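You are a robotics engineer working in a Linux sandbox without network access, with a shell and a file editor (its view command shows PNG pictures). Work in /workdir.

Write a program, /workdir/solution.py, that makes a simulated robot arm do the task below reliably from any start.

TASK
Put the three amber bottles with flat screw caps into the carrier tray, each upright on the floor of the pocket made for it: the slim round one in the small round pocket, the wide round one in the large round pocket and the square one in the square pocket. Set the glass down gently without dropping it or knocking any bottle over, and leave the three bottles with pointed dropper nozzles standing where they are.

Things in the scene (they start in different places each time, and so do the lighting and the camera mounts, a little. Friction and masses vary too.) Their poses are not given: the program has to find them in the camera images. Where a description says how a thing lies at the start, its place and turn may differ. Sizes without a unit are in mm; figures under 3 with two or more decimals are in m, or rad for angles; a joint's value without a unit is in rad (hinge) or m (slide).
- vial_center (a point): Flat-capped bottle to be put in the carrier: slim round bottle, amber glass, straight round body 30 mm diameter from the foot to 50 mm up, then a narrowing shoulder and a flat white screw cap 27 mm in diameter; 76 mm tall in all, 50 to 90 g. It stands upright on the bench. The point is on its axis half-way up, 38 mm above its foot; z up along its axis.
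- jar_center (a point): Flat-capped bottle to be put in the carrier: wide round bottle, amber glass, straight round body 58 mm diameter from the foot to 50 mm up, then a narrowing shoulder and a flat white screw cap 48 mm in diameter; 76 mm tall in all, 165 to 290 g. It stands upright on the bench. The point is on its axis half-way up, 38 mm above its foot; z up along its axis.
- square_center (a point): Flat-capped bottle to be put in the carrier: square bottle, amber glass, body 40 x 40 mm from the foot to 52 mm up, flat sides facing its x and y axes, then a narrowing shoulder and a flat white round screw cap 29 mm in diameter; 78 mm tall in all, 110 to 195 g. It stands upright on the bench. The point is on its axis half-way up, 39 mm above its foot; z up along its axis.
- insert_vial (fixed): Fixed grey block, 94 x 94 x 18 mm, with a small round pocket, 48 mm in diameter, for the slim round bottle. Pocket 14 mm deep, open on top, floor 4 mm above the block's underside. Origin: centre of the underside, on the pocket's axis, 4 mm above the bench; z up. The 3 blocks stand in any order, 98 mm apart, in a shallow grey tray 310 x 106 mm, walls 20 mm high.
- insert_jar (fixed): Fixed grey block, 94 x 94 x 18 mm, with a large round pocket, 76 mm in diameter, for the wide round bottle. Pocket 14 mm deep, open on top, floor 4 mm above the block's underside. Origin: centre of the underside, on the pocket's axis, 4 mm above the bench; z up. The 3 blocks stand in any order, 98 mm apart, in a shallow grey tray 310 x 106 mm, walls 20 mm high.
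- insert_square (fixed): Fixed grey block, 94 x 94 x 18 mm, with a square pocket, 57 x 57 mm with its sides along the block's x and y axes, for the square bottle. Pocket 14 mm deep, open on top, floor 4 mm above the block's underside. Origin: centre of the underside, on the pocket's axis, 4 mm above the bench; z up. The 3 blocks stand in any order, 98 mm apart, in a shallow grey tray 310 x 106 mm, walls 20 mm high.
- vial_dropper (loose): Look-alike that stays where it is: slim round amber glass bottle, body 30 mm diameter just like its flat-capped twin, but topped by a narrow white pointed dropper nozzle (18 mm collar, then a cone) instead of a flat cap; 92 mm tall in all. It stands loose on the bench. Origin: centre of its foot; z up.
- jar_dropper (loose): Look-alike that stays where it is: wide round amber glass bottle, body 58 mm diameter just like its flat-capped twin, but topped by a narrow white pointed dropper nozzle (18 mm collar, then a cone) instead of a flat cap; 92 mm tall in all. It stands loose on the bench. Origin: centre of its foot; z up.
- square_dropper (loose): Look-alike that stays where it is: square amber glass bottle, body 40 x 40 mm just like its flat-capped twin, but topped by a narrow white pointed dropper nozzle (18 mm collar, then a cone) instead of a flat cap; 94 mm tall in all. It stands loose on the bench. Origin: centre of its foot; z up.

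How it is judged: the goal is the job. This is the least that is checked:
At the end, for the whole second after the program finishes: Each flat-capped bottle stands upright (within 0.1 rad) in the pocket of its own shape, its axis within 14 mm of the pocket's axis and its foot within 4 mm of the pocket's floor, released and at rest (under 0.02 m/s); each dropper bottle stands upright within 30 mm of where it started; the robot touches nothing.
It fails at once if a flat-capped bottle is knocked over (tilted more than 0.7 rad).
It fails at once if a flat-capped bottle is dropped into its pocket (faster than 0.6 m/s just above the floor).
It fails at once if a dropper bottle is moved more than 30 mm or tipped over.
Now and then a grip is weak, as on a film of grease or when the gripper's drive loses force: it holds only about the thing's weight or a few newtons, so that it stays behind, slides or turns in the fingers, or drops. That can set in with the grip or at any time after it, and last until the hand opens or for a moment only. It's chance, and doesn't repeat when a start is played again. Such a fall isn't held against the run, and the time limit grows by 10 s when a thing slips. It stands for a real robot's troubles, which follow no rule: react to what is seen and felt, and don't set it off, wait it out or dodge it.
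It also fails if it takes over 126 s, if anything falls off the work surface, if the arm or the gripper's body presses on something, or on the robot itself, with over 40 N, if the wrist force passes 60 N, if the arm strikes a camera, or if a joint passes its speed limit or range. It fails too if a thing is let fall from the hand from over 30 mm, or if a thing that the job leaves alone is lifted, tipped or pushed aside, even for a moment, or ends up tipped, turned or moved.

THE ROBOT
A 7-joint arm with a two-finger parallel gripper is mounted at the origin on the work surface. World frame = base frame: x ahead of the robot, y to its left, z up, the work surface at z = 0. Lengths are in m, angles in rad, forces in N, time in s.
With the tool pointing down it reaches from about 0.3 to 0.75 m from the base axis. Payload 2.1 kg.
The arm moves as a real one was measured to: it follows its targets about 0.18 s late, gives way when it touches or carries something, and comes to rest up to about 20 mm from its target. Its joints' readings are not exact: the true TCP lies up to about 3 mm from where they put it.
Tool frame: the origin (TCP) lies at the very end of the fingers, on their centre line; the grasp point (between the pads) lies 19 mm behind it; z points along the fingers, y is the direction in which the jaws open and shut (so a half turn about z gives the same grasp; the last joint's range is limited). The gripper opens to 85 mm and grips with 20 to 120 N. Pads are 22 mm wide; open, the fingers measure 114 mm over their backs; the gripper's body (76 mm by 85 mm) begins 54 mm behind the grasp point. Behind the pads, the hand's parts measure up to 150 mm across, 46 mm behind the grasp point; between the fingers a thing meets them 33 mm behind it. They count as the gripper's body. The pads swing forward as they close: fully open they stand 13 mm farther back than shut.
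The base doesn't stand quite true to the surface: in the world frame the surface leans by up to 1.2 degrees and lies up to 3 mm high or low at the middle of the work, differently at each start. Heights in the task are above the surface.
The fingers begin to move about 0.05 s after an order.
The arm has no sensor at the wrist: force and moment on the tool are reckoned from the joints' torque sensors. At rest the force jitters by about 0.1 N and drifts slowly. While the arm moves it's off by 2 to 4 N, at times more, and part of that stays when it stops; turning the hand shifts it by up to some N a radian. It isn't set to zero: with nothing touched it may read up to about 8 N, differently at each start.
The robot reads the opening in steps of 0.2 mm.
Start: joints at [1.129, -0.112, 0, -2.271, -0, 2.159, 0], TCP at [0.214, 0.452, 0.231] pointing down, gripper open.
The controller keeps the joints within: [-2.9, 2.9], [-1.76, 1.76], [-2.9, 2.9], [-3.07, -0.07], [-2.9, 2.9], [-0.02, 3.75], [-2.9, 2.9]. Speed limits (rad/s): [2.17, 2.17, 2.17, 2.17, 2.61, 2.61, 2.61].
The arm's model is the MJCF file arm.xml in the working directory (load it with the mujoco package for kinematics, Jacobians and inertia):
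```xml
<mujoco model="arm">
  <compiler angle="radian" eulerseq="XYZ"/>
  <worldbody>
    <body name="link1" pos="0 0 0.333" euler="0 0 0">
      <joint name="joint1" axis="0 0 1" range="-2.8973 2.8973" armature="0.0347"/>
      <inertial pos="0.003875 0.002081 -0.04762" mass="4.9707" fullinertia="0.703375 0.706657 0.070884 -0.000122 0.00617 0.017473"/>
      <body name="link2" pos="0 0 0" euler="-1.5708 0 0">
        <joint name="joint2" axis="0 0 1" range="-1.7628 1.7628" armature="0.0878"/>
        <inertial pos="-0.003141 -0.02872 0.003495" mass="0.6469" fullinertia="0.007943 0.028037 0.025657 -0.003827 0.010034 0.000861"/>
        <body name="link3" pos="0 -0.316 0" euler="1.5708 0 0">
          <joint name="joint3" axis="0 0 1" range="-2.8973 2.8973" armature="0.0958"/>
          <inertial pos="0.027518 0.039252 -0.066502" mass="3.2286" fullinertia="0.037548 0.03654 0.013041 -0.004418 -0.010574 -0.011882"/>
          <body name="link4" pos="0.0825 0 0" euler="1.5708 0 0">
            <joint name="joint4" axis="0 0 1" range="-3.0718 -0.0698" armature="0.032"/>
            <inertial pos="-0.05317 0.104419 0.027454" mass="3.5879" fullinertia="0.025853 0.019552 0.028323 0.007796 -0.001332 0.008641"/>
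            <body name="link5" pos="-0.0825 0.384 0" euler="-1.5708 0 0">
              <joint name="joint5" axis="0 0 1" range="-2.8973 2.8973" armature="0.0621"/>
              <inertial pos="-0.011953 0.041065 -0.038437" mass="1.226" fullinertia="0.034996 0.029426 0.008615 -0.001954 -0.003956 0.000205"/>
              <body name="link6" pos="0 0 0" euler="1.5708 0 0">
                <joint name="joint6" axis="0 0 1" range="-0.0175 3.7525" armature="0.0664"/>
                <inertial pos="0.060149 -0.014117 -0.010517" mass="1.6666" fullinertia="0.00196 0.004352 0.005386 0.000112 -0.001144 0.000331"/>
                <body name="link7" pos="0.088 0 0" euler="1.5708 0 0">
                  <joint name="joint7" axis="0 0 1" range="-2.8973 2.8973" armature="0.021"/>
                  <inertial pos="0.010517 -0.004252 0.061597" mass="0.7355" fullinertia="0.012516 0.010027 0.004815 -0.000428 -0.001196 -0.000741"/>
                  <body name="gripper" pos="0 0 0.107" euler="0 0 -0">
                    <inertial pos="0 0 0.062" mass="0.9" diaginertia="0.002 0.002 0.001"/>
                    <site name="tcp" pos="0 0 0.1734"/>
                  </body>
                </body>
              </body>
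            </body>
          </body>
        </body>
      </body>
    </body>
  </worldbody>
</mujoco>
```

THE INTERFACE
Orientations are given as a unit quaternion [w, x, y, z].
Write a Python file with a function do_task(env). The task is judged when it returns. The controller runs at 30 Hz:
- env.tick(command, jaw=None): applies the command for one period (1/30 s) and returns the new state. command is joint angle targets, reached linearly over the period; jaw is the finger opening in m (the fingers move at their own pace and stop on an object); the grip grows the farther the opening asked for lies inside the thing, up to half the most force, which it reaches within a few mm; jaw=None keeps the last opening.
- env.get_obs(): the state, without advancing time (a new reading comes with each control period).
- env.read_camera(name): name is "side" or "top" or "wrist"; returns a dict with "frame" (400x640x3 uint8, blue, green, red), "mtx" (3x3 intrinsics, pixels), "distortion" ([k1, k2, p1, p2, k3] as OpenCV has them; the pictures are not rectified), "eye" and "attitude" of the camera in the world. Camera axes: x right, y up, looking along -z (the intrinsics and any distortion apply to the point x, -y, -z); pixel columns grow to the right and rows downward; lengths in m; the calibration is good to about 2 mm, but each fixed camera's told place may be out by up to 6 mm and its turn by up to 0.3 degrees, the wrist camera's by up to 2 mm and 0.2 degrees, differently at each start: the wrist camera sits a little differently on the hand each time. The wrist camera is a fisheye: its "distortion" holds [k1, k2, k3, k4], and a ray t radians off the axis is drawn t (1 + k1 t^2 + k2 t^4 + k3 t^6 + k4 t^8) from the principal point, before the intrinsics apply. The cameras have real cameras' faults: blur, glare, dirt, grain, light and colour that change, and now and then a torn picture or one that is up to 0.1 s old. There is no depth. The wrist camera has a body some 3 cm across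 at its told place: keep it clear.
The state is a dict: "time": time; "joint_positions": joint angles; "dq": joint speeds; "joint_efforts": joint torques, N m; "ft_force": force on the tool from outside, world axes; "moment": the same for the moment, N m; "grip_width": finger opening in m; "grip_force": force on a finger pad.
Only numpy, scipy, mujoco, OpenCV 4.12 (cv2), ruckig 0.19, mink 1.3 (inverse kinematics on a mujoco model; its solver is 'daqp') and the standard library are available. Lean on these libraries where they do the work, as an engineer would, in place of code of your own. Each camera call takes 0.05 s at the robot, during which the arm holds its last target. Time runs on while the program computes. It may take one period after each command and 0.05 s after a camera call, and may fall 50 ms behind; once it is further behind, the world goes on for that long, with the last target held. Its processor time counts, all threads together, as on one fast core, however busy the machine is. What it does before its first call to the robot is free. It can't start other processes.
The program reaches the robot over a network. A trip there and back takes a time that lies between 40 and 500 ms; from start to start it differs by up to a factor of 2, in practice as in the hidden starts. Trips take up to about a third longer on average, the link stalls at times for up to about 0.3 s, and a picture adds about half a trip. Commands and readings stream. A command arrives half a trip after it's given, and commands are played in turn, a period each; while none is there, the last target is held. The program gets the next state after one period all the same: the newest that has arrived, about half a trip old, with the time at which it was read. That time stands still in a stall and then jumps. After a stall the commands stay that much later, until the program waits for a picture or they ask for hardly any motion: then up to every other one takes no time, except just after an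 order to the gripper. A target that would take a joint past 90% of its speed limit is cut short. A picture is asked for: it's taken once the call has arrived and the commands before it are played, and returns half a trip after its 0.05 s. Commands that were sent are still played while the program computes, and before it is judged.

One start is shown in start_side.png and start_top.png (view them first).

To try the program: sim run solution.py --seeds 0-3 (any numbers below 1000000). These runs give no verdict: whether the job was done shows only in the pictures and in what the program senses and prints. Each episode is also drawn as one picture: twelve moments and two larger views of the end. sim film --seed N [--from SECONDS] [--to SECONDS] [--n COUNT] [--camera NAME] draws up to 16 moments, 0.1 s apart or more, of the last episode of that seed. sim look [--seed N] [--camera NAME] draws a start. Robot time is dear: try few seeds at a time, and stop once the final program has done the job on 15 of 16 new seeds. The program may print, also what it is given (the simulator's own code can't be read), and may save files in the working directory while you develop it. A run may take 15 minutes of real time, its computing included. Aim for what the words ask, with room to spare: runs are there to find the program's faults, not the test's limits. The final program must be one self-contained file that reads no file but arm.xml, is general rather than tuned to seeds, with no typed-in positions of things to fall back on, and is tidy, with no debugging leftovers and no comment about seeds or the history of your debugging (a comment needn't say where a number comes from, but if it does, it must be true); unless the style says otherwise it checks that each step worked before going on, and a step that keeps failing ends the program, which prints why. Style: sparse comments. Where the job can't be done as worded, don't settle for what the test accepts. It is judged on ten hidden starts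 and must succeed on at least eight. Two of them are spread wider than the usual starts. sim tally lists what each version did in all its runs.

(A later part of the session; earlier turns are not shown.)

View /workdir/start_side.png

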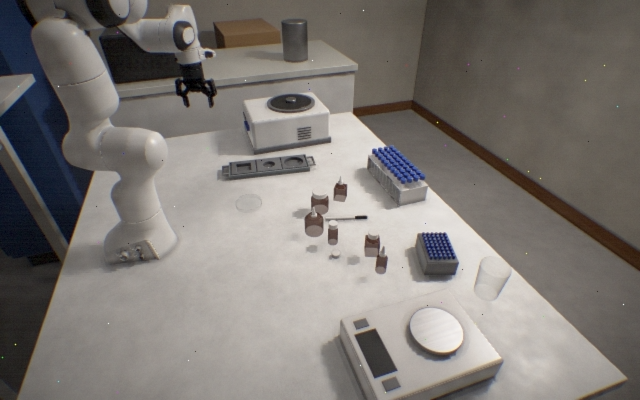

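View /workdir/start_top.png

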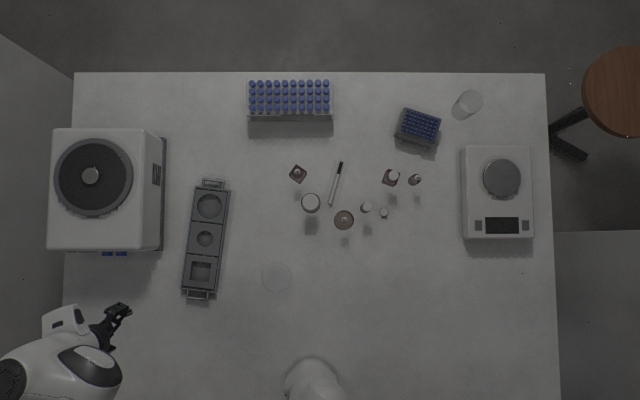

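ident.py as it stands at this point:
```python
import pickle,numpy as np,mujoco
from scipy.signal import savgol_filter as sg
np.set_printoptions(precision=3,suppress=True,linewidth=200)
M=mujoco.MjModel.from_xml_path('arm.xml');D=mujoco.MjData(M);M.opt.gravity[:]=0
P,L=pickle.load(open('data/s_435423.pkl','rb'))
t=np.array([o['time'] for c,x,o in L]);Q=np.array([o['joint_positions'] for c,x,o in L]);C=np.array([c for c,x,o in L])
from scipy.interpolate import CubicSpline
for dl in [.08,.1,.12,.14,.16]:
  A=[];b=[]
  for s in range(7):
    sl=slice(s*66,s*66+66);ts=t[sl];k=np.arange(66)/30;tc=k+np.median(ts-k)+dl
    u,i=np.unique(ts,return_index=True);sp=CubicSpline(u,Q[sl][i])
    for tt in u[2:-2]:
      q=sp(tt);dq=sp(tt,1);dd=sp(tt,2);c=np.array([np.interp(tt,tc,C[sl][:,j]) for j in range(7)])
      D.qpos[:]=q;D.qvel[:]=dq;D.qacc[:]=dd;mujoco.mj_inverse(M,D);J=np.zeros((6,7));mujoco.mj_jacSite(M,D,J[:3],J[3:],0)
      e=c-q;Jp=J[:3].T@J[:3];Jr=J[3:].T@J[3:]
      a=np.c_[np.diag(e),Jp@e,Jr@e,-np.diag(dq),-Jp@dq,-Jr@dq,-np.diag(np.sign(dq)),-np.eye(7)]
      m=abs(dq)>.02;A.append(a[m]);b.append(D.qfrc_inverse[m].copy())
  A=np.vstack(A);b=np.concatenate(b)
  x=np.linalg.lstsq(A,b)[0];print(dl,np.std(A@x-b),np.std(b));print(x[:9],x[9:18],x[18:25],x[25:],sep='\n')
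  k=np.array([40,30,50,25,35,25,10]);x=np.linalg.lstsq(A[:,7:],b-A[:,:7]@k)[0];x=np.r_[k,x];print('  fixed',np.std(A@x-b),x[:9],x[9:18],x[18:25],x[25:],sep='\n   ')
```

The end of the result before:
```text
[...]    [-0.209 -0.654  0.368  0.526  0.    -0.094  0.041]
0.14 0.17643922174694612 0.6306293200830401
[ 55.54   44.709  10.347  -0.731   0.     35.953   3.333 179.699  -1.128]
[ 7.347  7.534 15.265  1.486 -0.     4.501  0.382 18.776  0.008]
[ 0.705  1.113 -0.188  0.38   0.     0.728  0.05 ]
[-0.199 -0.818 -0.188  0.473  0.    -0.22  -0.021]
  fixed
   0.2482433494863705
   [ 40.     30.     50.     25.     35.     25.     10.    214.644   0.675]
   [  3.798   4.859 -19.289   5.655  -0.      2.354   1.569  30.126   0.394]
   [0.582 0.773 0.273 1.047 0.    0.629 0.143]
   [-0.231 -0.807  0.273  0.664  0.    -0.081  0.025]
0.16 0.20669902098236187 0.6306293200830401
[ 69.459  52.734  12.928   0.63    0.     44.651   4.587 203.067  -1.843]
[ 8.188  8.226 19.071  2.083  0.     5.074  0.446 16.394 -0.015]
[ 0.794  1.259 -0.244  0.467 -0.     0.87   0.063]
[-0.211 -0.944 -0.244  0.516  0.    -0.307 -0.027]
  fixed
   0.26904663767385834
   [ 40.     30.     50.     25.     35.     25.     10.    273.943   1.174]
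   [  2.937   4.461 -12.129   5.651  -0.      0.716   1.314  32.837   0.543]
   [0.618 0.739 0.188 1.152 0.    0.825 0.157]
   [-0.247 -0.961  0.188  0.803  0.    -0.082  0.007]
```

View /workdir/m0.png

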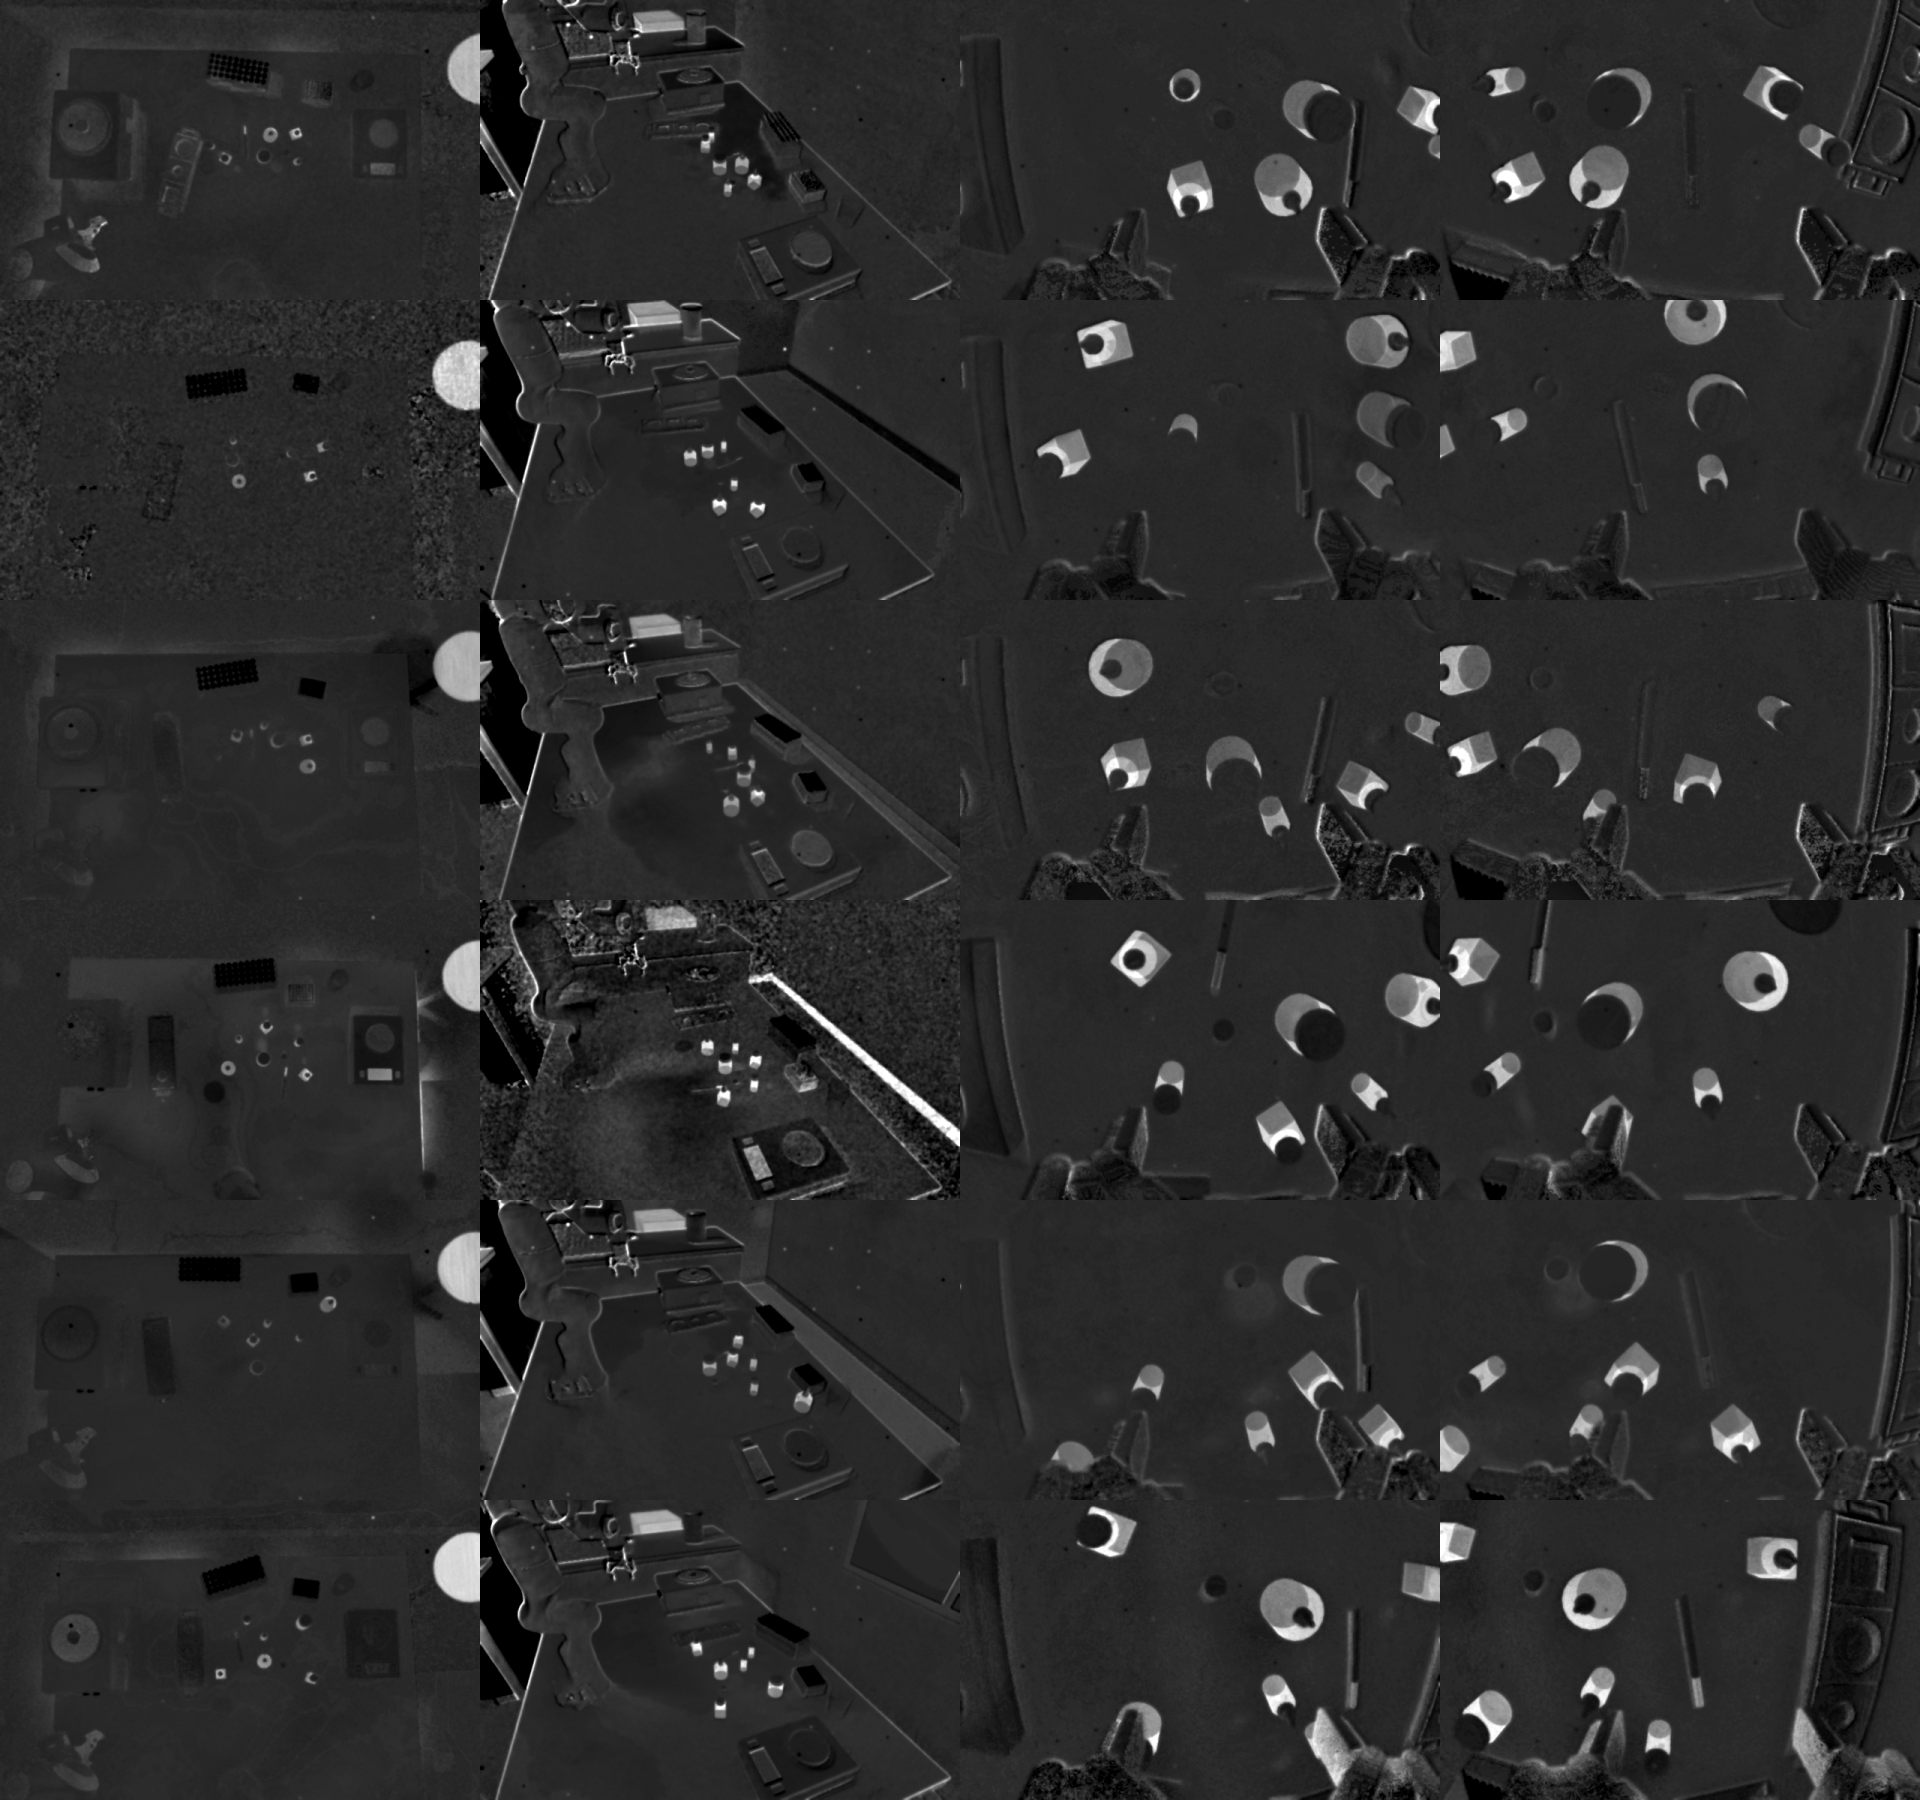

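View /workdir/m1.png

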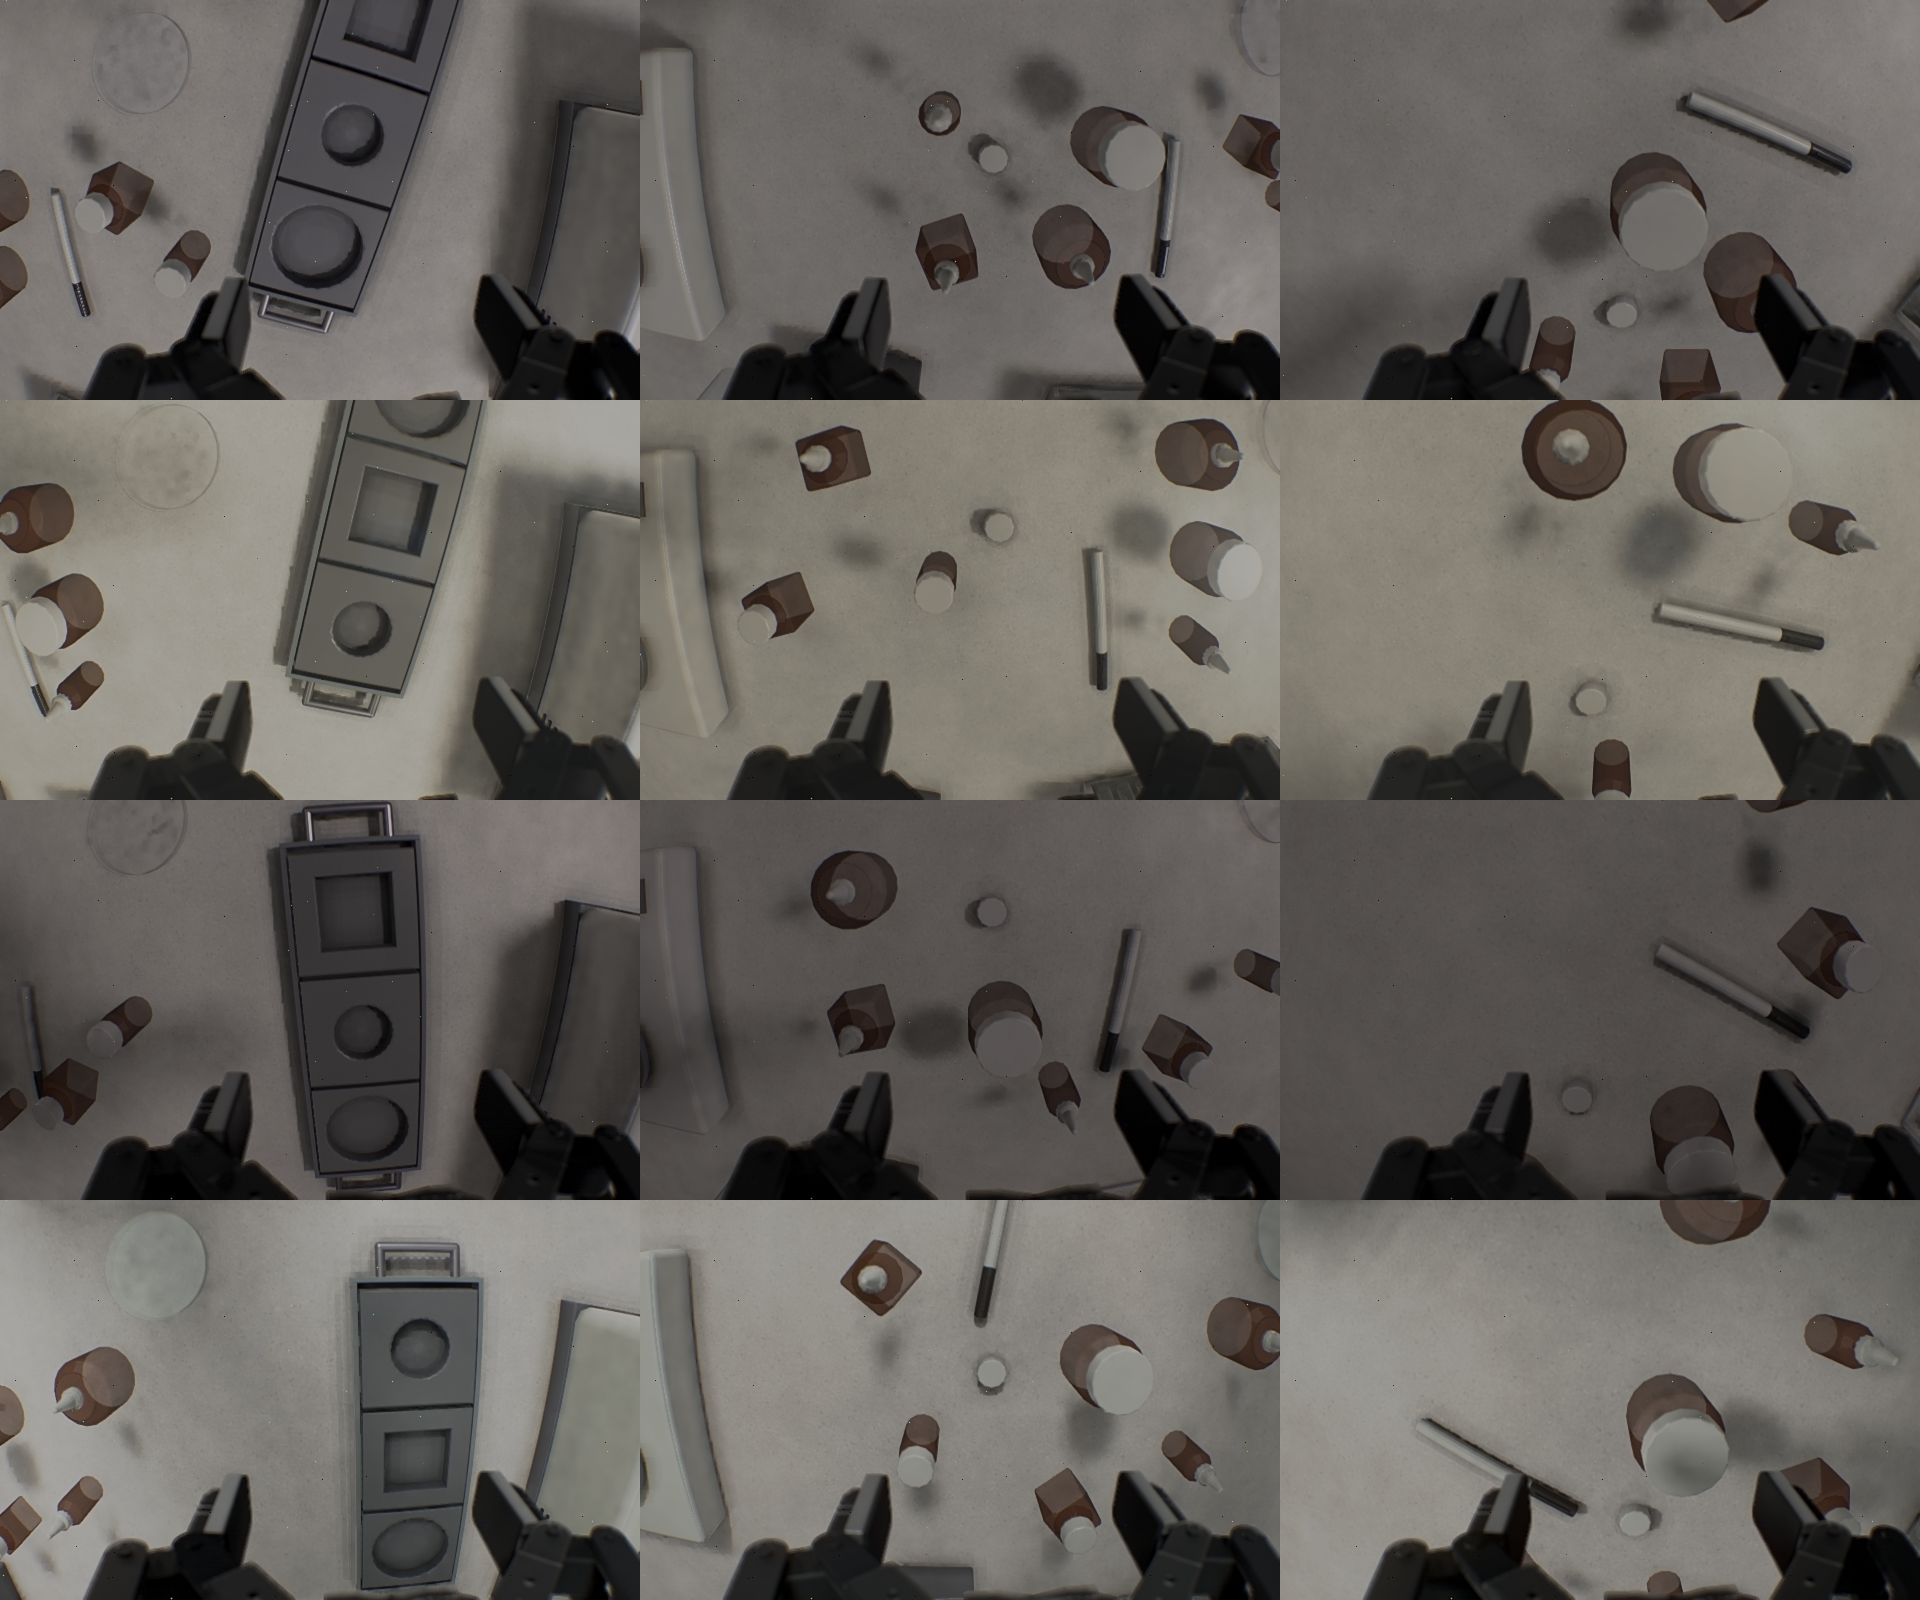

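```bash
cd /workdir; cat >> ident.py <<'E'
print('----')
for kx,kr in [(400,15),(750,15)]:
  print(kx)
  for s in range(7):
    c,x,o=L[s*66+65];q=o['joint_positions'];D.qpos[:]=q;mujoco.mj_forward(M,D);mujoco.mj_jacSite(M,D,J[:3],J[3:],0)
    K=np.diag(k)+J.T@np.diag([kx]*3+[kr]*3)@J
    print(K@(c-q),np.sign((q-L[s*66+45][2]['joint_positions']).round(4)))
E
python ident.py | sed -n '/----/,$p'
python -c "
import pickle,cv2,numpy as np
def c(f,i,x,y,s=70):
  P,L=pickle.load(open(f'data/s_{f}.pkl','rb'));im=P[i]['frame'][y-s:y+s,x-s:x+s];return cv2.resize(cv2.normalize(im,None,0,255,cv2.NORM_MINMAX),(560,560),interpolation=cv2.INTER_CUBIC)
cv2.imwrite('m.png',np.vstack([np.hstack([c(430694,8,460,170),c(430694,8,430,310),c(430694,8,280,250)]),np.hstack([c(422449,5,70,240),c(435423,5,100,160),c(435423,9,70,290)])]))"
```

View /workdir/m.png

```text
----
400
[-0.359 -1.938  0.012 -0.379  0.199 -0.919  0.539] [-1.  0.  0. -1.  0.  0.  1.]
[-0.791 -1.217 -0.3    2.611  0.139  0.9    0.538] [-1.  1.  0.  1.  0.  0.  1.]
[-0.468 -1.654  0.177 -0.317 -0.319 -0.951 -0.484] [-1. -1.  1. -1.  0.  0. -1.]
[-0.485 -0.603  0.151  2.532 -0.324  0.442 -0.485] [-1.  1.  0.  1.  0.  0. -1.]
[ 0.182 -1.039  0.085  2.301  0.297 -0.052  0.536] [1. 1. 0. 1. 0. 0. 1.]
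[-0.436 -2.231 -0.7    0.04   0.137  0.023  0.537] [ 1. -1.  0. -1.  0.  0.  1.]
[-0.886 -2.35  -0.725  0.286  0.156  0.504  0.537] [-1. -1.  0. -1.  0.  1.  1.]
750
[-0.281 -2.753  0.084 -0.414  0.23  -1.435  0.539] [-1.  0.  0. -1.  0.  0.  1.]
[-0.965 -2.369 -0.475  4.357  0.083  1.689  0.538] [-1.  1.  0.  1.  0.  0.  1.]
[-0.787 -2.311 -0.099 -0.359 -0.447 -1.395 -0.484] [-1. -1.  1. -1.  0.  0. -1.]
[-0.823 -1.538 -0.15   4.182 -0.454  1.185 -0.485] [-1.  1.  0.  1.  0.  0. -1.]
[ 0.508 -2.269  0.418  3.775  0.396  0.528  0.536] [1. 1. 0. 1. 0. 0. 1.]
[-0.599 -3.262 -0.864  0.378  0.085 -0.204  0.537] [ 1. -1.  0. -1.  0.  0.  1.]
[-1.219 -3.353 -1.061  0.792  0.07   0.453  0.537] [-1. -1.  0. -1.  0.  1.  1.]
```

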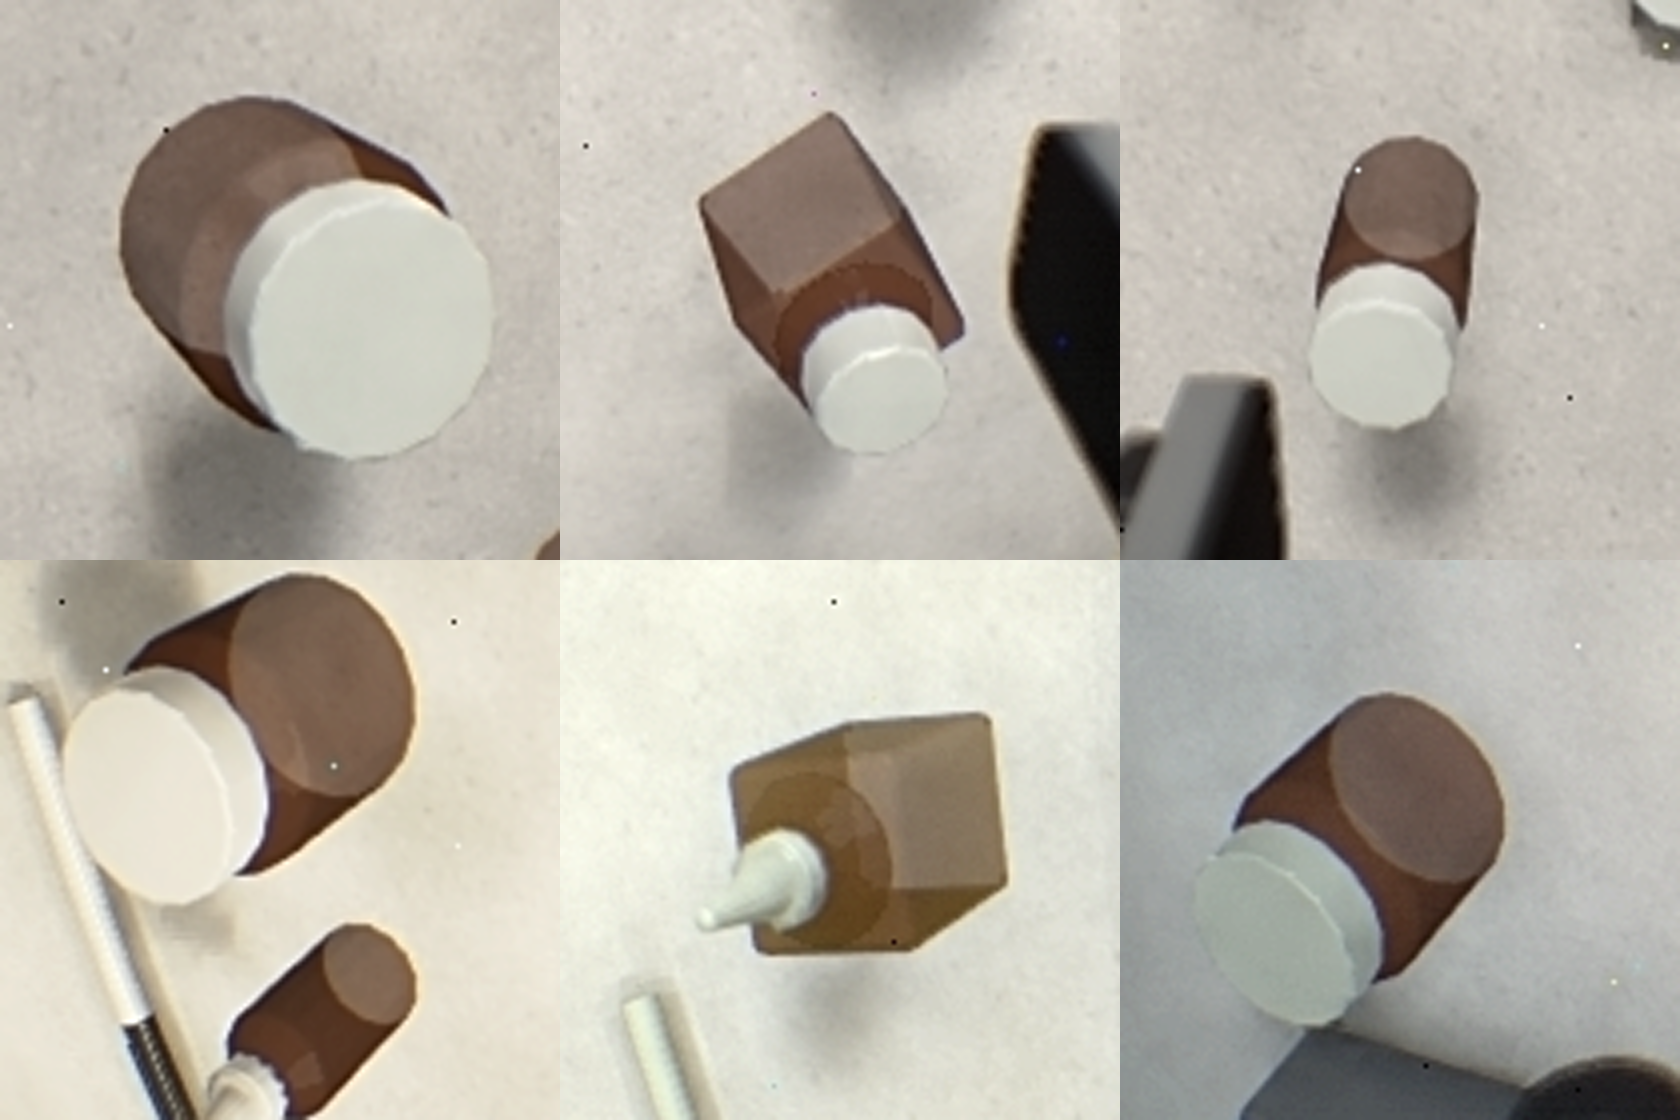

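```bash
cd /workdir; cat > exc.py <<'E'
import numpy as np,pickle
def do_task(env):
    q0=np.array([1.129,-.112,0,-2.271,0,2.159,0]);L=[]
    for i in range(750):
        t=i/30;s=min(t/2,1);s=s*s*(3-2*s)
        c=q0+s*(np.array([-1.1,0,0,.1,0,0,0])+np.array([.2,.14,.15,.14,.2,.2,.4])*np.sin(t*np.array([.9,1.13,1.37,.77,1.05,1.5,1.25])))
        L.append((c,env.tick(c)))
    pickle.dump(L,open('data/exc.pkl','wb'))
E
sim run exc.py --seeds 1
cat > ident.py <<'E'
import pickle,numpy as np,mujoco
from scipy.interpolate import CubicSpline
np.set_printoptions(precision=3,suppress=True,linewidth=200)
M=mujoco.MjModel.from_xml_path('arm.xml');D=mujoco.MjData(M);M.opt.gravity[:]=0
L=pickle.load(open('data/exc.pkl','rb'))
ts=np.array([o['time'] for c,o in L]);Q=np.array([o['joint_positions'] for c,o in L]);C=np.array([c for c,o in L])
k=np.arange(len(ts))/30;print((ts-k)[::25])
for dl in [.08,.1,.12,.14,.16]:
    A=[];b=[]
    tc=k+np.median(ts-k)+dl
    u,i=np.unique(ts,return_index=True);sp=CubicSpline(u,Q[i])
    for tt in u[2:-2]:
      q=sp(tt);dq=sp(tt,1);dd=sp(tt,2);c=np.array([np.interp(tt,tc,C[:,j]) for j in range(7)]);
      D.qpos[:]=q;D.qvel[:]=dq;D.qacc[:]=dd;mujoco.mj_inverse(M,D);J=np.zeros((6,7));mujoco.mj_jacSite(M,D,J[:3],J[3:],0)
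      e=c-q;Jp=J[:3].T@J[:3];Jr=J[3:].T@J[3:]
      a=np.c_[np.diag(e),Jp@e,Jr@e,-np.diag(dq),-Jp@dq,-Jr@dq,-np.diag(np.sign(dq)),-np.eye(7)]
      m=abs(dq)>.03;A.append(a[m]);b.append(D.qfrc_inverse[m].copy())
    A=np.vstack(A);b=np.concatenate(b)
    kk=np.array([40,30,50,25,35,25,10]);x=np.linalg.lstsq(A[:,7:],b-A[:,:7]@kk)[0];x=np.r_[kk,x];print(dl,np.std(A@x-b),x[:9],x[9:18],x[18:25],x[25:],sep='\n   ')
E
python ident.py
```

```text
seed 1: ran (26.39 s)
  peaks (forces smoothed over 0.04 s; joint_speed as a share of its limit): {'wrist_N': 2.03, 'joint_speed': 0.3}
seed 1 drawn, picture: /workdir/pics/film_9_1.png
1 run
[ 0.    -0.017 -0.008 -0.008 -0.008 -0.008 -0.017 -0.008 -0.017 -0.008 -0.017 -0.025 -0.008 -0.017 -0.008 -0.008 -0.008 -0.017 -0.008 -0.008 -0.017 -0.008 -0.008 -0.017 -0.008 -0.008 -0.008 -0.017
 -0.008 -0.008]
0.08
   0.2361475727674271
   [40.    30.    50.    25.    35.    25.    10.    70.913 -0.636]
   [ 8.381  8.155 12.088  5.886  7.176  5.514  2.221  8.701 -0.313]
   [0.567 0.532 0.496 0.684 0.662 0.441 0.257]
   [-0.113 -0.424 -0.115  0.39  -0.045 -0.182  0.004]
0.1
   0.2307955593854528
   [40.    30.    50.    25.    35.    25.    10.    75.38   0.036]
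   [ 7.613  7.515 11.019  5.458  6.427  4.977  2.018  8.136 -0.166]
   [0.566 0.55  0.513 0.687 0.682 0.463 0.274]
   [-0.114 -0.44  -0.118  0.407 -0.045 -0.179  0.005]
0.12
   0.2300173540157354
   [40.    30.    50.    25.    35.    25.    10.    77.922  0.563]
   [ 6.851  6.881  9.969  5.005  5.699  4.453  1.816  7.102 -0.076]
   [0.563 0.563 0.527 0.688 0.695 0.478 0.287]
   [-0.113 -0.45  -0.12   0.418 -0.045 -0.177  0.005]
0.14
   0.23319678820662884
   [40.    30.    50.    25.    35.    25.    10.    78.374  0.808]
   [ 6.103  6.258  8.932  4.532  5.002  3.948  1.62   5.7   -0.061]
   [0.557 0.57  0.539 0.685 0.7   0.487 0.296]
   [-0.111 -0.452 -0.12   0.422 -0.044 -0.178  0.005]
0.16
   0.23929238619176627
   [40.    30.    50.    25.    35.    25.    10.    76.454  0.62 ]
   [ 5.372  5.66   7.904  4.047  4.343  3.468  1.433  4.023 -0.131]
   [0.549 0.57  0.546 0.678 0.695 0.488 0.299]
   [-0.106 -0.447 -0.118  0.417 -0.043 -0.18   0.005]
```

```bash
cd /workdir; cat > ident.py <<'E'
import pickle,numpy as np,mujoco
from scipy.interpolate import CubicSpline
from scipy.optimize import least_squares
np.set_printoptions(precision=3,suppress=True,linewidth=200)
M=mujoco.MjModel.from_xml_path('arm.xml');D=mujoco.MjData(M);M.opt.gravity[:]=0
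L=pickle.load(open('data/exc.pkl','rb'))
ts=np.array([o['time'] for c,o in L]);Q=np.array([o['joint_positions'] for c,o in L]);C=np.array([c for c,o in L])
k=np.arange(len(ts))/30
for dl in [.1,.13,.16]:
    R=[]
    tc=k+np.median(ts-k)+dl
    u,i=np.unique(ts,return_index=True);sp=CubicSpline(u,Q[i])
    for tt in u[2:-2]:
      q=sp(tt);dq=sp(tt,1);dd=sp(tt,2);c=np.array([np.interp(tt,tc,C[:,j]) for j in range(7)]);
      D.qpos[:]=q;D.qvel[:]=dq;D.qacc[:]=dd;mujoco.mj_inverse(M,D);J=np.zeros((6,7));mujoco.mj_jacSite(M,D,J[:3],J[3:],0)
      if abs(dq).min()>.01:R.append((c-q,dq,J,D.qfrc_inverse.copy()))
    E,V,J,T=map(np.array,zip(*R));Jp=np.einsum('nki,nkj->nij',J[:,:3],J[:,:3]);Jr=np.einsum('nki,nkj->nij',J[:,3:],J[:,3:])
    def f(x):
        K=np.diag(x[:7])+x[7]*Jp+x[8]*Jr;B=np.diag(x[9:16])+x[16]*Jp+x[17]*Jr
        r=np.linalg.solve(K,(T+np.einsum('nij,nj->ni',B,V)+x[18:25]*np.sign(V)+x[25:])[...,None])[...,0]-E
        return np.c_[r,3*np.einsum('nij,nj->ni',J[:,:3],r)].ravel()*1000
    s=least_squares(f,np.r_[40,30,50,25,35,25,10,400,15,4,6,5,5,3,2,1,37,2,np.ones(7),np.zeros(7)],x_scale='jac');x=s.x
    print(dl,len(E),s.fun.reshape(-1,10).std(0),x[:9],x[9:18],x[18:25],x[25:],sep='\n   ')
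E
python ident.py
```

```text
0.1
   174
   [2.863 1.915 4.441 3.019 3.541 5.495 8.726 6.076 6.755 4.193]
   [ 19.577  21.349  11.96   15.745  11.278  13.719  14.022 145.933  11.221]
   [ 3.157  4.819  3.039  5.226  1.341  2.2    2.803 23.232  2.335]
   [0.362 0.584 0.211 0.438 0.499 0.372 0.441]
   [-0.133 -0.677 -0.121  0.61  -0.031  0.061  0.029]
0.13
   174
   [2.479 1.903 4.175 3.045 3.286 4.38  7.111 5.621 6.486 4.15 ]
   [ 23.925  26.195  15.489  20.409  16.844  18.356  16.47  179.852  14.22 ]
   [ 3.187  5.431  3.419  5.89   1.734  2.449  2.77  23.246  2.583]
   [0.443 0.697 0.259 0.577 0.656 0.489 0.536]
   [-0.158 -0.841 -0.15   0.744 -0.045  0.047  0.023]
0.16
   174
   [2.261 2.005 4.028 3.09  3.223 3.66  6.285 5.388 6.355 4.204]
   [ 29.536  33.452  20.326  26.838  25.837  25.016  19.48  225.912  17.795]
   [ 3.103  6.269  3.841  6.645  2.248  2.684  2.669 22.407  2.742]
   [0.549 0.857 0.318 0.769 0.875 0.647 0.649]
   [-0.19  -1.067 -0.188  0.922 -0.065  0.021  0.014]
```

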